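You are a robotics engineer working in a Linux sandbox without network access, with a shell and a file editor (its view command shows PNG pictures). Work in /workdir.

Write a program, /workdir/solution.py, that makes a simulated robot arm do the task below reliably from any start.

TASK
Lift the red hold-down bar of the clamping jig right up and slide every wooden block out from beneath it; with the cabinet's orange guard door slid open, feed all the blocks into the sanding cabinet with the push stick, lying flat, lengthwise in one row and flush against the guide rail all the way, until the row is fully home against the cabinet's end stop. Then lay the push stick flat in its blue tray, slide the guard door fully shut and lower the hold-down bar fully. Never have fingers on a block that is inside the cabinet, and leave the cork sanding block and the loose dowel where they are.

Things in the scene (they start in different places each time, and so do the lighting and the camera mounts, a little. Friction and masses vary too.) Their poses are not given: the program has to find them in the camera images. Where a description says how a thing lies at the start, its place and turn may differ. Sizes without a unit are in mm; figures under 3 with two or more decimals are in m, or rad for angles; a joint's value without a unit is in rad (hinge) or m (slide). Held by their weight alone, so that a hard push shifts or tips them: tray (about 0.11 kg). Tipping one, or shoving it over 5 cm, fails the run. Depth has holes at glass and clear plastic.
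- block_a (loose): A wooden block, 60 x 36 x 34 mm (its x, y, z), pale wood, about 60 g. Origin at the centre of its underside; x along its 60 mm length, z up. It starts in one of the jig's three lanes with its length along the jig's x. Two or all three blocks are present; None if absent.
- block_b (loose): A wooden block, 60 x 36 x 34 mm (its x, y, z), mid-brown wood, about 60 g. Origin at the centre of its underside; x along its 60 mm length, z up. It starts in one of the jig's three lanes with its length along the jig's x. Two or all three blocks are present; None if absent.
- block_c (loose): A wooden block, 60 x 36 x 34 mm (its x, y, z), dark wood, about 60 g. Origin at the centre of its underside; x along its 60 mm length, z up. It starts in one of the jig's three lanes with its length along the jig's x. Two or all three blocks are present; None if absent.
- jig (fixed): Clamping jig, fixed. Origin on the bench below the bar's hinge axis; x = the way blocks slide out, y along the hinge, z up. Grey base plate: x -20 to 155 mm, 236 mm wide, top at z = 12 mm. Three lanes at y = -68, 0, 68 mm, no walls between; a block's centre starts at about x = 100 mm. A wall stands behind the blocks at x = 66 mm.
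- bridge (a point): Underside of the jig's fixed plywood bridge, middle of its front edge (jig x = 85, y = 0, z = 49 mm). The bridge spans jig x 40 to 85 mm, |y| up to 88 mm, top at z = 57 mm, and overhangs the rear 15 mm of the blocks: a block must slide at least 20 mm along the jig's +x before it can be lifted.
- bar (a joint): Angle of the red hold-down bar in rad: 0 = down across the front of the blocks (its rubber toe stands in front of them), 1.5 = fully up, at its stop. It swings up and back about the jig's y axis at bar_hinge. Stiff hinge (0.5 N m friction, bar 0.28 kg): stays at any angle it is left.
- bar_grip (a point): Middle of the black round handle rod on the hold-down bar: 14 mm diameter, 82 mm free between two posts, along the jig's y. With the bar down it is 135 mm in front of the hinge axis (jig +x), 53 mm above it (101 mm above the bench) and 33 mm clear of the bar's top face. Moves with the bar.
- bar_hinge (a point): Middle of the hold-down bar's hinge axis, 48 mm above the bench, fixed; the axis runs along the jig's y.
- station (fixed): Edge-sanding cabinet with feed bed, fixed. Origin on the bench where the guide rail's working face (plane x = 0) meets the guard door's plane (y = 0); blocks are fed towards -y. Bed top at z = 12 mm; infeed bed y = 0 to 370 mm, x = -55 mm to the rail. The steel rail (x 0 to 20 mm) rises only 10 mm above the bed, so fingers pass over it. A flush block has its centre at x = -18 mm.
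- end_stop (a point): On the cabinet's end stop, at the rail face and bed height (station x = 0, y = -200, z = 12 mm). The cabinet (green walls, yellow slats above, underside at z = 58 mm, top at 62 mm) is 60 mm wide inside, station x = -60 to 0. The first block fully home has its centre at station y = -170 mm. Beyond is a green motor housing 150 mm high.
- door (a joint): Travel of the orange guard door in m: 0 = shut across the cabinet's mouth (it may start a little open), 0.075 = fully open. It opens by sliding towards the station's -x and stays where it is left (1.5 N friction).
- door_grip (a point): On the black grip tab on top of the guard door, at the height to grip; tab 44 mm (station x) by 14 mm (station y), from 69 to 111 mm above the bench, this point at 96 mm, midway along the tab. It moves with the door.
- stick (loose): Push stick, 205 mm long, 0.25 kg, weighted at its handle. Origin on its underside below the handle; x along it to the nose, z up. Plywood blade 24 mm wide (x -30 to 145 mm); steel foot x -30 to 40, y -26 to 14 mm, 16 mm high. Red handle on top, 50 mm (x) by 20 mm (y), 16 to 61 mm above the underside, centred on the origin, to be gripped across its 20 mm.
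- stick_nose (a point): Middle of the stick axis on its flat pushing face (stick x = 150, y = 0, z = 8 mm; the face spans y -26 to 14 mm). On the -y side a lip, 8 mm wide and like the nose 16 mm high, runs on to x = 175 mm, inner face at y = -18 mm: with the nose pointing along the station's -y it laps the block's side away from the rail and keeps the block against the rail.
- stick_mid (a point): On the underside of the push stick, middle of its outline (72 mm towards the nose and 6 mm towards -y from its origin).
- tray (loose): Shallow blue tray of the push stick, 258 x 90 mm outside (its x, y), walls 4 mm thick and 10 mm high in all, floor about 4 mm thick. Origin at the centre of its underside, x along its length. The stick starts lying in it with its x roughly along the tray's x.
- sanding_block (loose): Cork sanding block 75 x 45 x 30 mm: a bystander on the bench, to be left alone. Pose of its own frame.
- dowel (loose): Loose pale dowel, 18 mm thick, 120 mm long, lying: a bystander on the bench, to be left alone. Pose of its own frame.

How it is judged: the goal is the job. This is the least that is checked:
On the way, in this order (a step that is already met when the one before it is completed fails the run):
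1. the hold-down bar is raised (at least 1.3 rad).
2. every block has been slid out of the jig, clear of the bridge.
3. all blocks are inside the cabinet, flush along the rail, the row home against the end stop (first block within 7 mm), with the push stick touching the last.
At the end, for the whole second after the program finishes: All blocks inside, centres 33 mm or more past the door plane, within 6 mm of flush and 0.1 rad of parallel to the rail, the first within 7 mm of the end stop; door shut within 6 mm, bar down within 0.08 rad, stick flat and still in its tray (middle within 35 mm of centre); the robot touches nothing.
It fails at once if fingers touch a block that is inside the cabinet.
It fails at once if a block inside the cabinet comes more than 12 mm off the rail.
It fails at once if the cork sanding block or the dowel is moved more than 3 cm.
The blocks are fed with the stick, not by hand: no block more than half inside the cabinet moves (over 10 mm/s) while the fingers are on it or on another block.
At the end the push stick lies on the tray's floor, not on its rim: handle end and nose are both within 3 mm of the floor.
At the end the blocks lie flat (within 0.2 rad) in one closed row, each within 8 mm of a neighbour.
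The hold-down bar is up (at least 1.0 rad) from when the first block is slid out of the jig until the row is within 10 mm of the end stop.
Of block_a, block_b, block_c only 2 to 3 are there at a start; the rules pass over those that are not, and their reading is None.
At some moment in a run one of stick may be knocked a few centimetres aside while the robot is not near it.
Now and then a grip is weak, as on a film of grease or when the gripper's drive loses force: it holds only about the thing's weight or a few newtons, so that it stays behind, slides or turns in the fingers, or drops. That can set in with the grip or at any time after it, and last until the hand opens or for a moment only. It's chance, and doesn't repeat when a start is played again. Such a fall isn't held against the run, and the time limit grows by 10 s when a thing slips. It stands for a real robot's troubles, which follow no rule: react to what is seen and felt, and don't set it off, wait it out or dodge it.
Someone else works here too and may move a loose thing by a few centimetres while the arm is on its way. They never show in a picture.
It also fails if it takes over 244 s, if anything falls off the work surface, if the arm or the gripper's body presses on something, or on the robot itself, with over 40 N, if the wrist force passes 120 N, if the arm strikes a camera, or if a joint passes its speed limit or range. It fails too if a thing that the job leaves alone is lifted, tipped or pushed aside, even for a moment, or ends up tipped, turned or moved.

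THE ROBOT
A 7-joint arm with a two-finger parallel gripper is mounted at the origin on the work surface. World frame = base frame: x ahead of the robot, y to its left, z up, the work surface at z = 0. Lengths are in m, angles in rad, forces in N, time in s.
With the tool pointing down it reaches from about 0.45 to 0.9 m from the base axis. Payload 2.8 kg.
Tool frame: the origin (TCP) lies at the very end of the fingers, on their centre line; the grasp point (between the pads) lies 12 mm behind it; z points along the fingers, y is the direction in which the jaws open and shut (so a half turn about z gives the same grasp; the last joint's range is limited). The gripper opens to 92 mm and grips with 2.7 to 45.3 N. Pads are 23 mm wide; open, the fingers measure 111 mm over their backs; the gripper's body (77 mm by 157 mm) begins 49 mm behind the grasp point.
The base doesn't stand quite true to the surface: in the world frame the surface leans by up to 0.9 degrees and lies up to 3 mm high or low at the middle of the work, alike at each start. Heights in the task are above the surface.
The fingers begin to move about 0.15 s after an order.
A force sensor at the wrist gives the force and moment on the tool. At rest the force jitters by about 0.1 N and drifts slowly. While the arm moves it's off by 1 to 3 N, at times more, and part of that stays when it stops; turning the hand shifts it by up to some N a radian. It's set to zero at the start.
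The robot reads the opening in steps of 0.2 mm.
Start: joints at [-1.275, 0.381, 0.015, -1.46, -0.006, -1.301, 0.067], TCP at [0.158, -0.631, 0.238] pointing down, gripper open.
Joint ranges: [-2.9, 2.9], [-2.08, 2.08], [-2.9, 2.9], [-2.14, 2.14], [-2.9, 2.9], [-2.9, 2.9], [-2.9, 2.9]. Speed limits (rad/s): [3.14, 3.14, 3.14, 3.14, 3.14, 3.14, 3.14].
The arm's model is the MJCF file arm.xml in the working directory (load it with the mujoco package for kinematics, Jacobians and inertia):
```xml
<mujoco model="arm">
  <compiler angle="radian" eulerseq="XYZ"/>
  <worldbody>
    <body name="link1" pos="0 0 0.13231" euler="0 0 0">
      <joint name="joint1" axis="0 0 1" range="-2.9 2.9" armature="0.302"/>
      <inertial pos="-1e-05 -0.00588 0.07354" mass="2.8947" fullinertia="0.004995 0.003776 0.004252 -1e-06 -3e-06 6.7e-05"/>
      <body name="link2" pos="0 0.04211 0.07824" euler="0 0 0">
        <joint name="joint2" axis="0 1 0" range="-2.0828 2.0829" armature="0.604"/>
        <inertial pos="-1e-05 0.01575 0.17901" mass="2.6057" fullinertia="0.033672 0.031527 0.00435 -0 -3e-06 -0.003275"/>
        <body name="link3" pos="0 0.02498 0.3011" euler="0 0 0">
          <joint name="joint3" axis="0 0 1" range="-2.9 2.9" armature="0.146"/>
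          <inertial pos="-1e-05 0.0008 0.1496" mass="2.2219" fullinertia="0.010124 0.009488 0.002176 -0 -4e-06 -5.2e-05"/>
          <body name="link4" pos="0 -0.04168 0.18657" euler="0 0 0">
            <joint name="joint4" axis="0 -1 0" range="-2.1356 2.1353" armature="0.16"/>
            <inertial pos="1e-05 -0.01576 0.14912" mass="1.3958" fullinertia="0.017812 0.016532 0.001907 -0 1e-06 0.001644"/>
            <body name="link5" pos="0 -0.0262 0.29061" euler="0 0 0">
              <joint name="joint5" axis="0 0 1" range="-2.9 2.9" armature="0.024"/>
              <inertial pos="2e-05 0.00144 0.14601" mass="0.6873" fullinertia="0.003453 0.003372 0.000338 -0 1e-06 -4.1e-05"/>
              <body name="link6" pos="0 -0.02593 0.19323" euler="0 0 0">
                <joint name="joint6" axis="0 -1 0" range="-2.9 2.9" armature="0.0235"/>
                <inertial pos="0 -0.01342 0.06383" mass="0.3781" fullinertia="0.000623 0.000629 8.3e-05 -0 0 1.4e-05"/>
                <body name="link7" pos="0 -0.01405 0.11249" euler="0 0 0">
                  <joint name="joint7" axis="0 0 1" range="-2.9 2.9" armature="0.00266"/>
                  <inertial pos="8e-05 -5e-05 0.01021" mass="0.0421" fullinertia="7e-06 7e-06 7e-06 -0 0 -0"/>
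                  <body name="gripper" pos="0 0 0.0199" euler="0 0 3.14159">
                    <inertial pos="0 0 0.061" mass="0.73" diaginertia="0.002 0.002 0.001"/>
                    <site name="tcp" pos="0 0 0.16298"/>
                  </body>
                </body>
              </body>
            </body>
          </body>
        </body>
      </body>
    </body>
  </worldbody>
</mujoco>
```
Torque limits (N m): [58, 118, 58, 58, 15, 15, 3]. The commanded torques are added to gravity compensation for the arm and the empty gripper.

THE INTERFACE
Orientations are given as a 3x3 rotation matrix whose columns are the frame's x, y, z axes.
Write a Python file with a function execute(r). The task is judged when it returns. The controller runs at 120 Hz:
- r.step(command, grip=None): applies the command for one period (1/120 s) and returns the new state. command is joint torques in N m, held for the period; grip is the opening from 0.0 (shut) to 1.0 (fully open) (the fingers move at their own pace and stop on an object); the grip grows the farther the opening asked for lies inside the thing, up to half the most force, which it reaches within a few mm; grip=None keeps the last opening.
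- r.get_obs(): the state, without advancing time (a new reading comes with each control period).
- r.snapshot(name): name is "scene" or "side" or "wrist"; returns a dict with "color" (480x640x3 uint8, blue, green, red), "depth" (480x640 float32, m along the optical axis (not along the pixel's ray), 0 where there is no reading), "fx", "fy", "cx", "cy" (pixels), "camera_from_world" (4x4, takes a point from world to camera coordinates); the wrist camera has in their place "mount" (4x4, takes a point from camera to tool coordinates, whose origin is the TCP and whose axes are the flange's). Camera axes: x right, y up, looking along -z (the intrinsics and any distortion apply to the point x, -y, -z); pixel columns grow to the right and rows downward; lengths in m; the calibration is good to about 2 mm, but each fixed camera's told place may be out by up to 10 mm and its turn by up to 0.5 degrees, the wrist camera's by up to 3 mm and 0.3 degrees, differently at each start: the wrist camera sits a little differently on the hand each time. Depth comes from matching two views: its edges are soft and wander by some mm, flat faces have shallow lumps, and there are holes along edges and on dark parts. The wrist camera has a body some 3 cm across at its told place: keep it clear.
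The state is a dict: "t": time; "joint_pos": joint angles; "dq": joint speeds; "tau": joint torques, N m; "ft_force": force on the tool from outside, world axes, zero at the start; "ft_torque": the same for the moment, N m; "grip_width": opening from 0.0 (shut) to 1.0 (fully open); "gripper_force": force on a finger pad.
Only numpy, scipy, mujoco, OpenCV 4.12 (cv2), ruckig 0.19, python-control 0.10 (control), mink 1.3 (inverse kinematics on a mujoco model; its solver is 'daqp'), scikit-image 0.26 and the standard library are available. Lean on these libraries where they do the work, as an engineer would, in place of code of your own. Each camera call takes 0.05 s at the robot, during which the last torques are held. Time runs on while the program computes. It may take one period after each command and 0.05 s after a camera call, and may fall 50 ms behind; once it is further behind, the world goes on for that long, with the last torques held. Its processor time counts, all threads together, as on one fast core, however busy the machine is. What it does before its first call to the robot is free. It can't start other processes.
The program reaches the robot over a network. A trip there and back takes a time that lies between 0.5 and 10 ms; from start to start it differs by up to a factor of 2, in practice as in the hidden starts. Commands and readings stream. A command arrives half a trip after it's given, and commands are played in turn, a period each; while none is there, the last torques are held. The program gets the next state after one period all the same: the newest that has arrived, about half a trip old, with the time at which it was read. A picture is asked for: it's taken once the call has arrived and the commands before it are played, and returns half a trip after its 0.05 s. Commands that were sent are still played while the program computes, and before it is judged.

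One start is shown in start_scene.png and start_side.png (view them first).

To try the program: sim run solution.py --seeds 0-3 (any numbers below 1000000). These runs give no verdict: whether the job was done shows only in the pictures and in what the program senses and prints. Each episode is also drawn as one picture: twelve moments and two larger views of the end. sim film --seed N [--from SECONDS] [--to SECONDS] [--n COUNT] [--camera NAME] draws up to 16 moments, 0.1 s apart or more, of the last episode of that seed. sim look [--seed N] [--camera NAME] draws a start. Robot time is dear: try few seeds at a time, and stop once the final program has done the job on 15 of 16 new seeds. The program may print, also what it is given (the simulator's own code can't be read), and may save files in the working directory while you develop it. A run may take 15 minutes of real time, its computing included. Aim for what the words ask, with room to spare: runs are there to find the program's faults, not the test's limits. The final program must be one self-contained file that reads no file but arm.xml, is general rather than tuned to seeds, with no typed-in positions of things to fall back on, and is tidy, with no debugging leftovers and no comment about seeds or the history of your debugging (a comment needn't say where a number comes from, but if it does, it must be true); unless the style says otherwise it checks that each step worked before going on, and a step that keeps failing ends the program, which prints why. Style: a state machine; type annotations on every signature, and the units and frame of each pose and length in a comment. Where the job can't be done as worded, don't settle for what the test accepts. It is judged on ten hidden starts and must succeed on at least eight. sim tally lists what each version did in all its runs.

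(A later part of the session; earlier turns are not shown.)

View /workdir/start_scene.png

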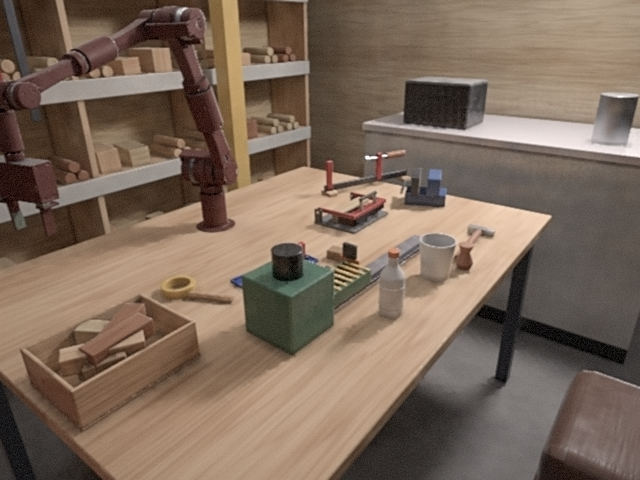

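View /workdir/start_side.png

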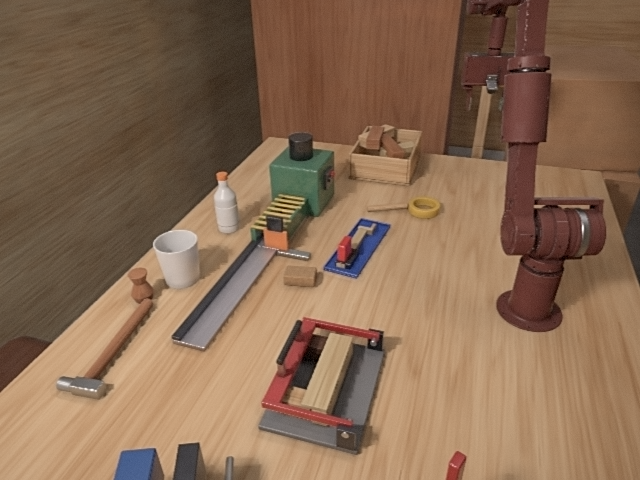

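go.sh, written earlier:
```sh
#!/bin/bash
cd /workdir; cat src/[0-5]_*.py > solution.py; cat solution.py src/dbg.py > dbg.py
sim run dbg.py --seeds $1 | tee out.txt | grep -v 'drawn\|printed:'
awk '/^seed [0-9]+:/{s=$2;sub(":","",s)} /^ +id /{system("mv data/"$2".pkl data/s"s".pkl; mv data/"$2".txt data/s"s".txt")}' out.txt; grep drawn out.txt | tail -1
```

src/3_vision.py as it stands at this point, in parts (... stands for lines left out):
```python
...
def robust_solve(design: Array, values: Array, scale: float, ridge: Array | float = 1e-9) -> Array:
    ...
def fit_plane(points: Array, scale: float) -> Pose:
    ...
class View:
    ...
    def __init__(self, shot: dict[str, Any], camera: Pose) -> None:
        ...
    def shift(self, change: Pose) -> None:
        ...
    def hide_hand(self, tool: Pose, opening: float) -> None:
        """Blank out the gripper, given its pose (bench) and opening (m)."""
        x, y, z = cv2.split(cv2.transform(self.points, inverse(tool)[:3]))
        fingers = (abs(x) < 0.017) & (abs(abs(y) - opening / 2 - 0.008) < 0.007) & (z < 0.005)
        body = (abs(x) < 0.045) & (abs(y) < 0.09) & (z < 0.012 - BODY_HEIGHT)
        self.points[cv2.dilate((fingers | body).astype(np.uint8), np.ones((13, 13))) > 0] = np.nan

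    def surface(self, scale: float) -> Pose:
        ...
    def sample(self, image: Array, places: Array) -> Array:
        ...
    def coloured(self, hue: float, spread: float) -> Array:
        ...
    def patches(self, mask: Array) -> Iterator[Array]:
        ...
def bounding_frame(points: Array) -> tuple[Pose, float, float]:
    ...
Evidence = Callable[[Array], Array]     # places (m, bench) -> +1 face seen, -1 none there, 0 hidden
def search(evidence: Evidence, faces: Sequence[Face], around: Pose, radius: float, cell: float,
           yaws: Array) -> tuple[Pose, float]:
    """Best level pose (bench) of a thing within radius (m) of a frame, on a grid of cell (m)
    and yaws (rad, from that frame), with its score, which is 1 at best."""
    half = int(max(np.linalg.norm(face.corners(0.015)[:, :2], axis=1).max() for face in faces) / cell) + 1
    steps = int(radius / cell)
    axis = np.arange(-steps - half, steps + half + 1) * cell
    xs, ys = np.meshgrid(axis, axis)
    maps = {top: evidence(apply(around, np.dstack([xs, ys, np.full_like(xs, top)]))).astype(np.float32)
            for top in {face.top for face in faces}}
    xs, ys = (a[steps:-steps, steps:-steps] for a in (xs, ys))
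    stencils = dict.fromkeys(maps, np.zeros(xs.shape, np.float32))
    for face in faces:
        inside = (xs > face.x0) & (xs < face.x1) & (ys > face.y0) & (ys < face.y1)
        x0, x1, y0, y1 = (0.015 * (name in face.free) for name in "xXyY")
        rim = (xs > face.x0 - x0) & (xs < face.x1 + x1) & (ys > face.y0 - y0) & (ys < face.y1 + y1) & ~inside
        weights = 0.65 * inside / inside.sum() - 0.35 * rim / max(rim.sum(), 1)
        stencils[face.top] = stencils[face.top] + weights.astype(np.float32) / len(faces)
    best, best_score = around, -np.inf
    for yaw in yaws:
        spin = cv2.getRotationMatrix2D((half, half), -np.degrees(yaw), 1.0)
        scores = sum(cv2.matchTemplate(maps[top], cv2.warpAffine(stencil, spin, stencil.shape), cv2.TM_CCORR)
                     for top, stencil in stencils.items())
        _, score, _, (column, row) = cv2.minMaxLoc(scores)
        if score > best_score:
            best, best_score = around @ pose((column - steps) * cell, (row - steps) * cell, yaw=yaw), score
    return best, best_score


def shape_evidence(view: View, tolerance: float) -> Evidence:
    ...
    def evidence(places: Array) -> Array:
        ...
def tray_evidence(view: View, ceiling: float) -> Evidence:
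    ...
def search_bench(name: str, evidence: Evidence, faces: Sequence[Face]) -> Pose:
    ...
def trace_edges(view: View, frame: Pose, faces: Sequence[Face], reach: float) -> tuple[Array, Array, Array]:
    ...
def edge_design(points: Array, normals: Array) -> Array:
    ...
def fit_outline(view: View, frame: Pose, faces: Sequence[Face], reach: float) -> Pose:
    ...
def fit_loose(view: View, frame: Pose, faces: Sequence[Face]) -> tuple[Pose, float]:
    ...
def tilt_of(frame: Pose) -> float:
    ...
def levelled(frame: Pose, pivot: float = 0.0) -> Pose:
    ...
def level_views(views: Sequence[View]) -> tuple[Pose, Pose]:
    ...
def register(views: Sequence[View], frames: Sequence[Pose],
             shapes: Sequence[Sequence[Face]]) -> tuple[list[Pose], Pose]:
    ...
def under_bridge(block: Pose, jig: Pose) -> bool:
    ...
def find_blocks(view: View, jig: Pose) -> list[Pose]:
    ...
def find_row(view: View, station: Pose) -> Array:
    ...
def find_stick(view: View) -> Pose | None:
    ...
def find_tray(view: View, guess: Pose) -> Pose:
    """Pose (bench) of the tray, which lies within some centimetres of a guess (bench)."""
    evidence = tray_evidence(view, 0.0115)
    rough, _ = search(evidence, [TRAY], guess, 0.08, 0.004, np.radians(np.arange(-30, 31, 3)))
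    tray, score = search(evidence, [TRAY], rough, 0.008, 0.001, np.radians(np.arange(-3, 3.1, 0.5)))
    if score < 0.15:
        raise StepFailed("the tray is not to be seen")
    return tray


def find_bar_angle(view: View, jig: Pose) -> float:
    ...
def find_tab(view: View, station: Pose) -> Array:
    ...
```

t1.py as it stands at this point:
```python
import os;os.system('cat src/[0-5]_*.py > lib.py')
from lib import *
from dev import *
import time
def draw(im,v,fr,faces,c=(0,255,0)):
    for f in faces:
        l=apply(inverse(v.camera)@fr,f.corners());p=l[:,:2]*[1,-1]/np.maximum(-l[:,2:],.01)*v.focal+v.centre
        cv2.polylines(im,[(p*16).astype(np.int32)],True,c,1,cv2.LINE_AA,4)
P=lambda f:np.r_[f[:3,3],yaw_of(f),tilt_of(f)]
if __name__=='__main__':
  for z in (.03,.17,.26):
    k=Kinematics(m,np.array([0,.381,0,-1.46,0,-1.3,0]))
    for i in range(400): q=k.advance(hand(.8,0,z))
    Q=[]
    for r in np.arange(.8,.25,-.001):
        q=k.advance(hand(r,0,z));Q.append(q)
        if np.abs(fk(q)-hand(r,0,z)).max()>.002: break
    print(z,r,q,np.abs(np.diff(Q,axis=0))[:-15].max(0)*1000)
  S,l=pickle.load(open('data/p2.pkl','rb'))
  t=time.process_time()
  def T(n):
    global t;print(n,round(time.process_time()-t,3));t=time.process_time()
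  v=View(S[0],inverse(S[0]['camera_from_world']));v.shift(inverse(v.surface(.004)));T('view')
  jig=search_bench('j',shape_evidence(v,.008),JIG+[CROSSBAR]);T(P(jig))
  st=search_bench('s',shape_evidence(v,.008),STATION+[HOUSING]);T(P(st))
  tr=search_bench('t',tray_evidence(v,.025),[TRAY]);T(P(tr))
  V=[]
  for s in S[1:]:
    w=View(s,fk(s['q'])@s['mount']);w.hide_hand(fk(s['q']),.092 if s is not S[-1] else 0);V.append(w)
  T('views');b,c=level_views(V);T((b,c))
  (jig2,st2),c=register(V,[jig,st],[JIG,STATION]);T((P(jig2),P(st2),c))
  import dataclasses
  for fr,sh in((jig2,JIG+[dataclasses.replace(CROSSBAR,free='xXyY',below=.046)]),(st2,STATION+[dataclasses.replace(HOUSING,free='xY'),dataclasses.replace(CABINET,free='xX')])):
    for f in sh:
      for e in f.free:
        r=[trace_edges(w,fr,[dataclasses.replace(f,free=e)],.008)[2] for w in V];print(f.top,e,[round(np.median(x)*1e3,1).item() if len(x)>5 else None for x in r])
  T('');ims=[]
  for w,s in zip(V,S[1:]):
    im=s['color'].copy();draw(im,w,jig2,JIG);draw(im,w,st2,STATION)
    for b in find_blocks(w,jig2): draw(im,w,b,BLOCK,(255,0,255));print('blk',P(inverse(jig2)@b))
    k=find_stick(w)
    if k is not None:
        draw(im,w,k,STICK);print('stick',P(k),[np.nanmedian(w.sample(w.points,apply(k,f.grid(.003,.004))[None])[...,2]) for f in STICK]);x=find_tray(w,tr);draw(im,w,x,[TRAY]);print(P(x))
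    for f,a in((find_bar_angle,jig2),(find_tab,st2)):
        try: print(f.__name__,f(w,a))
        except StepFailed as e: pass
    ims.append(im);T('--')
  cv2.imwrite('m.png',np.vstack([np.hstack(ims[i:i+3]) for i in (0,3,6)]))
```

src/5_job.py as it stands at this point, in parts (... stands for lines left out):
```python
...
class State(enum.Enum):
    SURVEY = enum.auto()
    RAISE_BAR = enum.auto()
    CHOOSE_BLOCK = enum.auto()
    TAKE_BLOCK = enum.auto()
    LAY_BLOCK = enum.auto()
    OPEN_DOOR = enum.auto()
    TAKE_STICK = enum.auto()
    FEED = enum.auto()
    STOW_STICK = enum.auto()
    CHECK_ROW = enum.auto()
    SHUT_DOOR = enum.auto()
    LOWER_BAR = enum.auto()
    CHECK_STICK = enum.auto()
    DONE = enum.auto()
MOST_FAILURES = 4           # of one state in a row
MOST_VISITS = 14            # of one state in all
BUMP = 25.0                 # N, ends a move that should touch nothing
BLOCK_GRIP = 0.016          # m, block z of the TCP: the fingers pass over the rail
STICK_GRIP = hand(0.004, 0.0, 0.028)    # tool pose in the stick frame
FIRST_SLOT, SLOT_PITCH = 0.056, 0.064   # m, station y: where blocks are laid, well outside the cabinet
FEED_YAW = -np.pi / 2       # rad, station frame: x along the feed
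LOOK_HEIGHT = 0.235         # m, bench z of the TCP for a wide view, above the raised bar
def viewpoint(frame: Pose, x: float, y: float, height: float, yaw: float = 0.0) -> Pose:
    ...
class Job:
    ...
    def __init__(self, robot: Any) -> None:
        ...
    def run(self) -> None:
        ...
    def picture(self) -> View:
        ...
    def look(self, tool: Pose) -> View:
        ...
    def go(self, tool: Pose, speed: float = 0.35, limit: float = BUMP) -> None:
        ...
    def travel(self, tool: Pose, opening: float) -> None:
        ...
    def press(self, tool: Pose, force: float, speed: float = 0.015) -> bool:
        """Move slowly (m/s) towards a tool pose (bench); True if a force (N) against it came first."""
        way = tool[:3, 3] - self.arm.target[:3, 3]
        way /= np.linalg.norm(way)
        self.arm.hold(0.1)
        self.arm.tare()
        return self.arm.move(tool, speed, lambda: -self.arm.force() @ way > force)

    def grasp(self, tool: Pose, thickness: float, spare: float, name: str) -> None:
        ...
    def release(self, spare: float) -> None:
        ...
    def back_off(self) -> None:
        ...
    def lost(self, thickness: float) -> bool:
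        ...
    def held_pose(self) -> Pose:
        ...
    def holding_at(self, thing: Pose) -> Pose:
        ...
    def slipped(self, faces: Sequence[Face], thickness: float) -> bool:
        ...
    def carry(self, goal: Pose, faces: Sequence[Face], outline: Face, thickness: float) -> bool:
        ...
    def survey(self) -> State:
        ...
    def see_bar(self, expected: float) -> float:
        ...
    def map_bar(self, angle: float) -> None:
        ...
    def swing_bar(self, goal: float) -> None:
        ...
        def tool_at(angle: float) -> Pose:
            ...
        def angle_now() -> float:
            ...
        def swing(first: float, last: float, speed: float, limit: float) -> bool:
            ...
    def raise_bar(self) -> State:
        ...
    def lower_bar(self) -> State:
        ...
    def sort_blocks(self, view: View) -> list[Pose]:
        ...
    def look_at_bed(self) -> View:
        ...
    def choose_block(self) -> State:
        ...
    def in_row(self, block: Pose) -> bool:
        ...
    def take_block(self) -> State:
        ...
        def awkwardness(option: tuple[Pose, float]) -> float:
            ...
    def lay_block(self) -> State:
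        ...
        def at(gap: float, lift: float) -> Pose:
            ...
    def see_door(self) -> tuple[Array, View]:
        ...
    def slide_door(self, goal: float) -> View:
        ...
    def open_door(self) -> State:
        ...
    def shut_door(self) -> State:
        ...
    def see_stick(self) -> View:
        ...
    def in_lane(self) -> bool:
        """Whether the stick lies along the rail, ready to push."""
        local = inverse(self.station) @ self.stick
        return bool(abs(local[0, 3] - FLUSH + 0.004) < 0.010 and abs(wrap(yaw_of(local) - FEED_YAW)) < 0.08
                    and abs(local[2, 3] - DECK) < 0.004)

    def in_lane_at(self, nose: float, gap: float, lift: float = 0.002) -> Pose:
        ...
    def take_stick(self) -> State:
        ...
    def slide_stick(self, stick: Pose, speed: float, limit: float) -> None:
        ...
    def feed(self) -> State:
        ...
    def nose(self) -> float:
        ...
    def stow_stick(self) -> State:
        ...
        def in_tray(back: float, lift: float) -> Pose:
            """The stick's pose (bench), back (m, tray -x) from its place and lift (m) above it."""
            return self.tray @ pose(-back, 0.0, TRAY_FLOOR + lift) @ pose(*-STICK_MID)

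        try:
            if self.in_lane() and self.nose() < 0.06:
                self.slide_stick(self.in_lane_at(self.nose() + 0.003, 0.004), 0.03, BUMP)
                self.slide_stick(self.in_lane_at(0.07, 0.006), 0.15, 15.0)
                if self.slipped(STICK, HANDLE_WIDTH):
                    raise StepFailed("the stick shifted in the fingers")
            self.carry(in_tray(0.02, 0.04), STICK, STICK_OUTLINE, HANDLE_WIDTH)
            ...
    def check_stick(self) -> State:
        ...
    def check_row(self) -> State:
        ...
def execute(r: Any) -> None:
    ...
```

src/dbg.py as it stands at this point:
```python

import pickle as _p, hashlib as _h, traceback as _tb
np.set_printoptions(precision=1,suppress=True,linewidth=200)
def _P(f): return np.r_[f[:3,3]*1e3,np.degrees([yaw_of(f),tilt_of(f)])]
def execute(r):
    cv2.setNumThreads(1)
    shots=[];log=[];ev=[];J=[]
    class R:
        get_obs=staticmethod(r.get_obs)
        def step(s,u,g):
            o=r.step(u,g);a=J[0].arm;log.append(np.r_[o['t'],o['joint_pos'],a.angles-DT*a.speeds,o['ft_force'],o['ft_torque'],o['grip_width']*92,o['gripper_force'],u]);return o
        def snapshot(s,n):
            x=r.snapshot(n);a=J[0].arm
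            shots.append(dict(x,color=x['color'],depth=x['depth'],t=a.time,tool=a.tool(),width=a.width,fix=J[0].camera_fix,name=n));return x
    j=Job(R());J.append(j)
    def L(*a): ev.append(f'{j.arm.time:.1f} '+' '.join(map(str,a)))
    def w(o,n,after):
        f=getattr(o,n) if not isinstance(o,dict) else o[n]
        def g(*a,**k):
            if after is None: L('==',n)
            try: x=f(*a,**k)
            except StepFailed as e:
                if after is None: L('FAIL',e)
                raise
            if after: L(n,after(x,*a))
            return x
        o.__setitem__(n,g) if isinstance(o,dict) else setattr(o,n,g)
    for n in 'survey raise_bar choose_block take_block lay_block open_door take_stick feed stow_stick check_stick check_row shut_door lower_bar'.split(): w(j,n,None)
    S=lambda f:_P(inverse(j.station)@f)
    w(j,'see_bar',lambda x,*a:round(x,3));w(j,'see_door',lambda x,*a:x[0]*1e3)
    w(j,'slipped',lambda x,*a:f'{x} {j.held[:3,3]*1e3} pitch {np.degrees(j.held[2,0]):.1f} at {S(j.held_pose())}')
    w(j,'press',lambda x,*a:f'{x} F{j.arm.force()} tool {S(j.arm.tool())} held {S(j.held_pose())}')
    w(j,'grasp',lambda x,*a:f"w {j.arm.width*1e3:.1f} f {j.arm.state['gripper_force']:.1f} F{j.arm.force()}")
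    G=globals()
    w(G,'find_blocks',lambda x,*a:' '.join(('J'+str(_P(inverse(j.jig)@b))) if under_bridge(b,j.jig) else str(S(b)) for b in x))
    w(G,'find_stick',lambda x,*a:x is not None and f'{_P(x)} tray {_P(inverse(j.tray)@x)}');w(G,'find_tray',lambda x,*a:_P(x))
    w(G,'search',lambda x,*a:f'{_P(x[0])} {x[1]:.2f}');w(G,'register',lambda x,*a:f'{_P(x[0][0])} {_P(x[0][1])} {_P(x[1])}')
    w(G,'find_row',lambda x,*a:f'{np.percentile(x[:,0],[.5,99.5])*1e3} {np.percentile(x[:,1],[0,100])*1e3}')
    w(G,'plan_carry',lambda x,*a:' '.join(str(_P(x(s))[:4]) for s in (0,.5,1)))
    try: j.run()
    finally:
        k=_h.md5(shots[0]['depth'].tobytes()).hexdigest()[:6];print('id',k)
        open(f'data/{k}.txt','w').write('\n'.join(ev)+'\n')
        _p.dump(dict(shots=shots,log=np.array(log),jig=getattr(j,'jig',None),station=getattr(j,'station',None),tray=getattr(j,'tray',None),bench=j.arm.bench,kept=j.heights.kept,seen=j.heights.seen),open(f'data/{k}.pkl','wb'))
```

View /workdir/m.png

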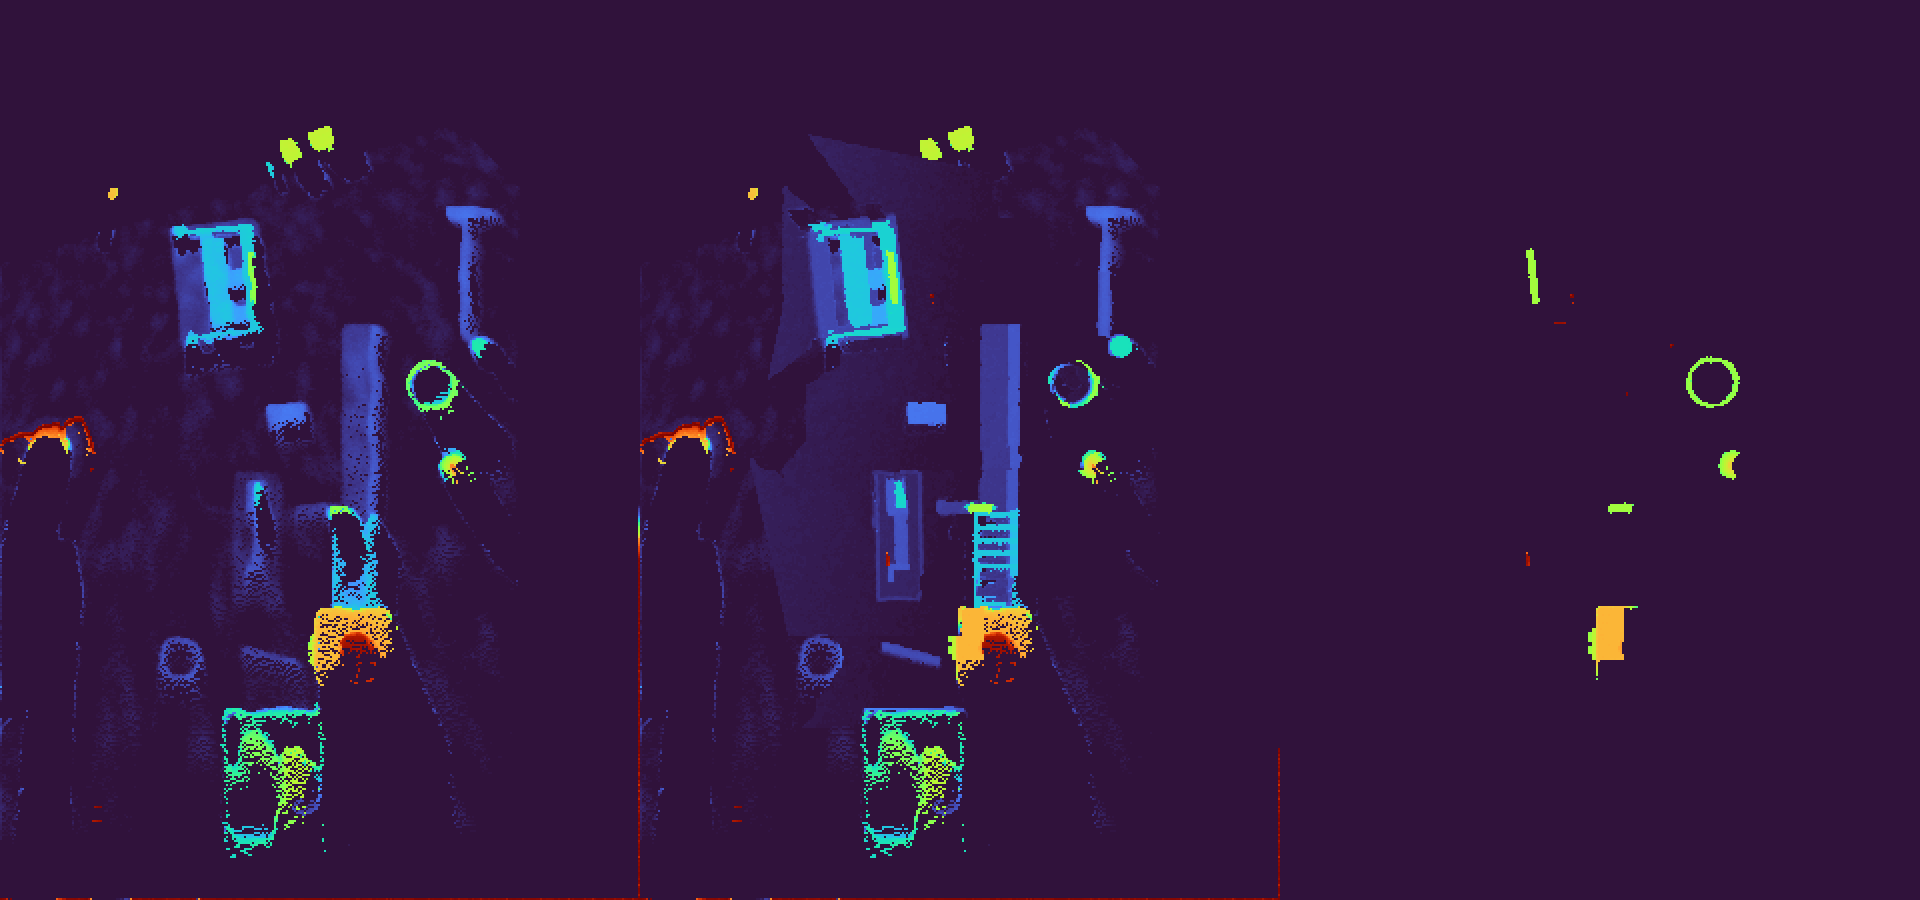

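```bash
cd /workdir; cat > ed.py <<'E'
def sub(f,*pairs):
    s=open('src/'+f).read()
    for a,b in zip(pairs[::2],pairs[1::2]):
        assert s.count(a)==1,(s.count(a),a)
        s=s.replace(a,b)
    open('src/'+f,'w').write(s)
def cut(f,a,b,new):
    s=open('src/'+f).read();i=s.index(a);j=s.index(b,i);open('src/'+f,'w').write(s[:i]+new+s[j:])
E
python - <<'E'
from ed import *
sub('3_vision.py','''        fingers = (abs(x) < 0.017) & (abs(abs(y) - opening / 2 - 0.008) < 0.007) & (z < 0.005)
''','''        inner = opening / 2 + 0.001 if opening < JAW_SPAN - 0.01 else 0.0      # m, tool y; spares a held thing
        fingers = (abs(x) < 0.020) & (abs(y) >= inner) & (abs(y) < opening / 2 + 0.018) & (z < 0.008)
''',
'''    best, best_score = around, -np.inf
''','''    tie_break = 0.001 * np.hypot(*np.mgrid[-steps:steps + 1, -steps:steps + 1]) / steps
    best, best_score = around, -np.inf
''',"cv2.minMaxLoc(scores)","cv2.minMaxLoc(scores - tie_break)",
'''    rough, _ = search(evidence, [TRAY], guess''','''    floor = [replace(TRAY, free="")]    # scoring a rim would favour poses with more of it in sight
    rough, _ = search(evidence, floor, guess''',"search(evidence, [TRAY], rough","search(evidence, floor, rough","if score < 0.15:","if score < 0.08:")
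sub('0_head.py',"import dataclass","import dataclass, replace")
sub('4_map.py',"< 0.22)]","< 0.21)]")
sub('5_job.py',"in_tray(0.02, 0.04)","in_tray(0.045, 0.035)",
'''        return bool(abs(local[0, 3] - FLUSH + 0.004) < 0.010 and abs(wrap(yaw_of(local) - FEED_YAW)) < 0.08
                    and abs(local[2, 3] - DECK) < 0.004)''','''        x, _, z = apply(local, NOSE * X)
        return bool(abs(x - FLUSH + 0.006) < 0.014 and abs(z - DECK) < 0.012
                    and abs(wrap(yaw_of(local) - FEED_YAW)) < 0.2)''',
'''        return self.arm.move(tool, speed, lambda: -self.arm.force() @ way > force)
''','''        if self.arm.move(tool, speed, lambda: -self.arm.force() @ way > force):
            return True
        self.arm.hold(0.15)
        return False
''')
sub('dbg.py',"shots.append(dict(x,color=x['color'],depth=x['depth'],","shots.append(dict(x,","        open(f'data/{k}.txt'","        for x in shots: x['color']=cv2.imencode('.jpg',x['color'],[1,93])[1];x['depth']=cv2.imencode('.png',np.clip(x['depth']*1e4+.5,0,65535).astype(np.uint16))[1]\n        open(f'data/{k}.txt'",
"    j=Job(R());J.append(j)","    j=Job(R());J.append(j);globals()['MOST_VISITS']=9")
E
cat >> t1.py <<'E'
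def load(n):
    d=pickle.load(open(f'data/s{n}.pkl','rb'))
    for x in d['shots']: x['color']=cv2.imdecode(x['color'],1);x['depth']=(cv2.imdecode(x['depth'],-1)/1e4).astype(np.float32)
    return d
def view(x):
    v=View(x,x['tool']@x['mount']@x['fix']);v.hide_hand(x['tool'],x['width']);return v
def sheet(d,t0,t1,cols=4,sc=.75):
    im=[cv2.putText(cv2.resize(x['color'],None,fx=sc,fy=sc),'%.1f'%x['t'],(5,25),0,.8,(0,255,0),2) for x in d['shots'] if t0<=x['t']<=t1]
    im+=[im[0]*0]*(-len(im)%cols);cv2.imwrite('m.png',np.vstack([np.hstack(im[i:i+cols]) for i in range(0,len(im),cols)]))
E
time ./go.sh 1-4; cat data/s3.txt
```

```text
seed 1: ran (112.73 s, 0.95 s of it while the program computed)
  peaks (forces smoothed over 0.04 s; joint_speed as a share of its limit): {'wrist_N': 24.89, 'joint_speed': 0.59}; upsets: ['stick knocked at 34.6 s']
    111.2 s: done, 2 blocks fed.
    id 6a055a
seed 2: ran (98.68 s, 0.52 s of it while the program computed)
  peaks (forces smoothed over 0.04 s; joint_speed as a share of its limit): {'wrist_N': 24.16, 'joint_speed': 0.52}; upsets: ['stick knocked at 41.0 s']
    76.0 s: TAKE_STICK failed: the hand met something on its way.
    81.1 s: TAKE_STICK failed: the hand met something on its way.
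    88.2 s: TAKE_STICK failed: the hand met something on its way.
    95.5 s: TAKE_STICK failed: the hand met something on its way.
    Giving up: TAKE_STICK failed 4 times in a row.
    id 8ca187
seed 3: ran (110.05 s, 0.74 s of it while the program computed)
  peaks (forces smoothed over 0.04 s; joint_speed as a share of its limit): {'wrist_N': 25.45, 'joint_speed': 0.6}; upsets: ['stick knocked at 33.8 s']
    108.5 s: done, 2 blocks fed.
    id 1acd8e
seed 4: ran (126.47 s, 0.85 s of it while the program computed)
  peaks (forces smoothed over 0.04 s; joint_speed as a share of its limit): {'wrist_N': 23.24, 'joint_speed': 0.48}
    125.0 s: done, 3 blocks fed.
    id b6c104
4 run
seed 4 drawn, picture: /workdir/pics/film_10_4.png
0.0 == survey
0.0 search [300. 330.   0.  -5.   0.] 0.53
0.0 search [300. 330.   0.  -5.   0.] 0.61
0.0 search [660. -10.   0.   0.   0.] 0.73
0.0 search [668.  -10.    0.    1.5   0. ] 0.75
0.0 search [ 400. -140.    0.   90.    0.] 0.37
0.0 search [ 404. -148.    0.   90.    0.] 0.40
10.3 search [668.5 -30.    0.    1.5   0. ] 0.93
10.3 search [296.5 324.3   0.   -5.    0. ] 0.68
10.3 register [297.5 321.4   0.   -4.5   0. ] [672.4 -27.8   0.    2.4   0. ] [-0.5  0.6  0.2 -0.1  0. ]
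10.3 == raise_bar
11.1 see_bar 0.012
13.6 grasp w 13.7 f 22.6 F[-0.2  0.5 -2.2]
18.4 see_bar 1.508
18.4 == choose_block
21.1 find_blocks J[99.9  0.8 12.  -0.5  0. ] J[ 99.3 -65.4  12.    2.7   0. ]
21.1 == take_block
24.0 grasp w 36.1 f 22.6 F[-0.1  0.2  0.4]
24.9 slipped False [-4.3  0.  16.3] pitch 0.0 at [-234.1  283.9   12.3   -6.8    0. ]
24.9 == lay_block
25.0 plan_carry [430.8 245.7  40.7  -4.4] [534.8 146.4  40.7 -44.3] [635.7  34.4  40.7 -87.6]
25.6 slipped False [-4.2 -0.  16.3] pitch 0.0 at [-234.2  284.3   24.5   -6.8    0. ]
29.2 slipped False [-4.1 -0.  16.4] pitch 0.0 at [-33.7  69.7  23.8 -89.8   0.1]
30.7 press False F[-1.6  0.   0.3] tool [-17.9  52.3  31.1 -89.7 179.7] held [-18.   56.4  14.7 -89.7   0.3]
31.5 press False F[-0.9  0.6  2.6] tool [-18.1  52.8  28.1 -90.  179.9] held [-18.1  56.9  11.7 -90.    0.1]
32.9 == choose_block
34.8 find_blocks [-18.   57.4  12.   89.8   0. ]
36.4 find_blocks J[100.    0.7  12.   -0.4   0. ]
36.4 == take_block
39.1 grasp w 36.1 f 22.6 F[-0.1 -0.1  0.5]
40.0 slipped False [-3.4  0.  16.4] pitch 0.0 at [-224.4  349.7   12.    -6.8    0.2]
40.0 == lay_block
40.0 plan_carry [436.8 311.8  39.7  -4.4] [540.6 186.8  39.7 -50.5] [632.9 100.7  39.7 -87.6]
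40.7 slipped False [-3.5 -0.  16.4] pitch 0.0 at [-224.6  349.9   23.3   -6.8    0.1]
44.3 slipped False [-3.4 -0.  16.5] pitch 0.0 at [-34.  135.5  22.8 -89.8   0.1]
45.8 press False F[-1.9  0.2  0.3] tool [-18.  118.3  31.1 -89.7 179.7] held [-18.1 121.7  14.6 -89.7   0.3]
46.6 press False F[-0.7  0.3  3. ] tool [-18.2 118.9  28.2 -90.  179.9] held [-18.2 122.4  11.7 -90.    0.1]
48.0 == choose_block
49.9 find_blocks [-17.9 122.7  11.9  89.5   0. ] [-18.   57.5  11.9  89.9   0. ]
49.9 == open_door
51.0 see_door [-53.    1.2]
53.4 grasp w 13.9 f 22.7 F[0.7 2.1 0.9]
55.1 press False F[ 6.6 -2.  -2.5] tool [-105.7    0.2   84.1   -0.   179.5] held [-109.     0.2   67.6   -0.     0.5]
57.9 see_door [-106.4    1.5]
57.9 find_blocks [-18.2 122.2  11.9  90.5   0. ] [-18.2  57.4  11.9  89.7   0. ]
57.9 == take_stick
59.9 find_stick [363.5 -89.4   3.9 -83.8   0. ] tray [-58.6 -40.5   3.9   6.2   0. ]
62.5 grasp w 20.0 f 22.6 F[0.3 0.3 0.1]
62.5 == feed
62.6 plan_carry [364.1 -92.3  65.3 -83.8] [ 493.6  227.5   65.3 -106.4] [630.1 308.9  65.3 -87.6]
63.4 slipped False [-2.9  0.  28.3] pitch -0.1 at [-311.   -47.8   36.7  -86.     0.1]
67.7 slipped False [-2.8  0.  28.6] pitch -0.2 at [-28.7 341.8  36.5 -89.9   0.3]
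74.1 press True F[-0.3  7.1  1.6] tool [-18.6  67.1  42.5 -89.9 179.3] held [-18.7  70.1  14.  -89.9   0.4]
74.6 slipped False [-3.   0.  28.5] pitch -0.1 at [-18.7  70.3  14.1 -90.    0.3]
74.6 == stow_stick
76.6 slipped False [-2.9  0.  28.5] pitch -0.2 at [-23.9 219.9  14.1 -90.    0.1]
76.6 plan_carry [639.3 188.   85.7 -87.6] [ 460.7  147.    85.7 -125.4] [410.  -34.   85.7 -90. ]
77.5 slipped False [-2.9  0.  28.5] pitch -0.2 at [-23.9 219.9  57.  -90.    0. ]
81.1 slipped False [-2.9  0.  28.4] pitch -0.2 at [-262.4    8.4   57.5  -92.4    0. ]
81.3 search [ 388. -152.    0.  -84.    0.] 0.21
81.3 search [ 384.8 -150.3    0.   -84.     0. ] 0.22
81.3 find_tray [ 384.8 -150.3    0.   -84.     0. ]
83.3 press True F[0.7 1.1 4.2] tool [-290.6  -40.5   32.   -86.4  179.7] held [-290.8  -37.5    3.6  -86.4    0.1]
84.7 == check_stick
85.8 find_stick [383.6 -78.6   3.8 -84.1   0. ] tray [-71.5   6.3   3.8  -0.1   0. ]
85.8 search [ 384.4 -146.3    0.   -84.     0. ] 0.32
85.8 search [ 384.7 -149.3    0.   -84.     0. ] 0.39
85.8 find_tray [ 384.7 -149.3    0.   -84.     0. ]
85.8 == check_row
87.8 see_door [-105.2   -0.6]
87.8 find_row [-35.2  -1.4] [-193.2  -80. ]
87.8 == shut_door
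88.0 see_door [-105.5   -0.2]
90.3 grasp w 13.9 f 22.6 F[-0.1  0.4  0.4]
92.1 press True F[-6.1  1.   2.7] tool [-30.3   0.1  84.1  -0.  179.5] held [-33.5   0.2  55.8  -0.    0.3]
94.8 see_door [-30.9  -0.4]
94.8 == lower_bar
97.5 see_bar 1.504
100.0 grasp w 13.7 f 22.6 F[0.5 0.2 0.6]
105.5 see_bar 0.0
105.5 == check_stick
108.5 find_stick [383.6 -78.7   3.8 -84.1   0. ] tray [-70.4   6.3   3.8  -0.1   0. ]
108.5 search [ 384.7 -149.3    0.   -84.     0. ] 0.31
108.5 search [ 384.7 -149.3    0.   -84.     0. ] 0.39
108.5 find_tray [ 384.7 -149.3    0.   -84.     0. ]

real	4m17.624s
user	0m0.080s
sys	0m0.035s
```

```bash
cd /workdir; head -12 data/s2.txt; tail -22 data/s2.txt; grep -h 'plan_carry\|find_row\|find_tray' data/s[14].txt; python -c "
from t1 import *
sheet(load(2),68,100)
import matplotlib.pyplot as plt
l=load(4)['log'];t=l[:,0]
E=np.array([(fk(x[1:8])-fk(x[8:15]))[:3,3] for x in l])*1e3
f,a=plt.subplots(4,figsize=(22,12));a[0].plot(t,E);a[1].plot(t,l[:,15:18]);a[2].plot(t,l[:,21:23]);a[3].plot(t,l[:,1:8]);plt.tight_layout();plt.savefig('m2.png',dpi=85)"
```

View /workdir/m.png

View /workdir/m2.png

View /workdir/pics/film_10_4.png

```text
0.0 == survey
0.0 search [420. 350.   0.  -5.   0.] 0.53
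0.0 search [415.7 346.4   0.   -5.    0. ] 0.59
0.0 search [700.  10.   0.   0.   0.] 0.66
0.0 search [692.   2.   0.  -3.   0.] 0.76
0.0 search [ 480. -260.    0.   90.    0.] 0.30
0.0 search [ 484. -264.    0.   90.    0.] 0.31
10.3 search [683.  -17.6   0.   -3.    0. ] 0.95
10.3 search [406.2 341.2   0.   -5.    0. ] 0.66
10.3 register [410.7 339.5   0.   -5.8   0. ] [688.2 -17.9   0.   -2.6   0. ] [-0.1  3.1  0.9  0.   0. ]
10.3 == raise_bar
11.1 see_bar 0.024
60.0 press False F[-1.2  0.2  0. ] tool [-17.6 182.9  31.6 -90.  179.8] held [-17.7 187.   14.7 -90.    0.2]
60.9 press False F[0.1 0.3 0. ] tool [-17.7 183.1  28.2 -90.  180. ] held [-17.7 187.2  11.4 -90.    0. ]
62.3 == choose_block
64.2 find_blocks [-17.9 187.4  11.7  90.1   0. ] [-17.6 122.7  11.8  89.9   0. ] [-17.6  57.5  11.9  90.2   0. ]
64.2 == open_door
65.2 see_door [-44.    1.4]
67.6 grasp w 13.9 f 22.7 F[0.1 1.6 0.8]
69.3 press True F[ 6.  -1.6 -1.6] tool [-105.3    0.3   84.1   -0.   179.4] held [-109.2    0.3   67.2   -0.     0.6]
72.1 see_door [-105.2    1.4]
72.1 find_blocks [-17.9 185.6  11.8  90.1   0. ] [-18.  122.3  11.9  89.9   0. ] [-17.9  57.   12.   91.    0. ]
72.1 == take_stick
74.0 find_stick [ 518.2 -231.5    3.6  -97.9    0. ] tray [-32.5  34.2   3.6  -7.9   0. ]
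76.0 FAIL the hand met something on its way
77.6 == take_stick
79.2 find_stick [ 518.2 -231.6    3.7  -98.     0. ] tray [-32.4  34.2   3.7  -8.    0. ]
81.1 FAIL the hand met something on its way
82.7 == take_stick
84.3 find_stick [ 511.5 -234.8   -4.6   82.1    5.2] tray [-29.2  27.5  -4.6 172.1   5.2]
88.2 FAIL the hand met something on its way
89.9 == take_stick
91.6 find_stick [ 518.6 -231.4    3.7  -98.     0. ] tray [-32.6  34.6   3.7  -8.    0. ]
95.5 FAIL the hand met something on its way
25.0 plan_carry [418.  277.4  39.9   6.1] [529.9 152.1  39.9 -61.2] [604.5 -54.7  39.9 -90.5]
40.5 plan_carry [411.2 349.6  39.4   6.2] [525.8 198.4  39.4 -37.4] [605.1  12.2  39.4 -90.5]
63.3 plan_carry [ 386.  -135.8   84.6  -83.8] [ 411.4  -79.4   84.6 -109.4] [613.  221.1  84.6 -90.5]
78.4 plan_carry [616.   98.2 149.1 -90.6] [ 464.   -12.   149.1 -111. ] [420.  -60.6 149.1 -90. ]
82.8 find_tray [ 406. -186.    0.  -84.    0.]
88.0 find_tray [ 404.8 -184.1    0.   -84.     0. ]
89.9 find_row [-35.2  -1.3] [-193.6  -79.7]
111.1 find_tray [ 404.8 -184.1    0.   -83.5    0. ]
24.8 plan_carry [490.2 263.9  41.1  -6. ] [525.2 143.7  41.1 -27.8] [604.1  12.1  41.1 -91.9]
39.6 plan_carry [497.6 331.1  40.1  -6. ] [544.9 220.7  40.1 -81.1] [606.3  78.6  40.1 -91.9]
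54.7 plan_carry [503.4 400.2  39.8  -5.7] [543.4 233.7  39.8 -81.9] [608.4 143.   39.8 -91.9]
77.4 plan_carry [ 446.9 -206.4  147.1  -90. ] [ 438.8  100.9  147.1 -121.2] [621.3 351.  147.1 -91.9]
92.2 plan_carry [619.3 163.9  85.8 -92. ] [ 422.3  106.7   85.8 -119.3] [ 449.  -147.1   85.8  -88.5]
97.0 find_tray [ 444.3 -272.     0.   -90.     0. ]
102.2 find_tray [ 443.3 -264.     0.   -90.     0. ]
104.2 find_row [-35.9  -1.5] [-192.9  -20. ]
124.9 find_tray [ 443.3 -264.     0.   -89.5    0. ]
```

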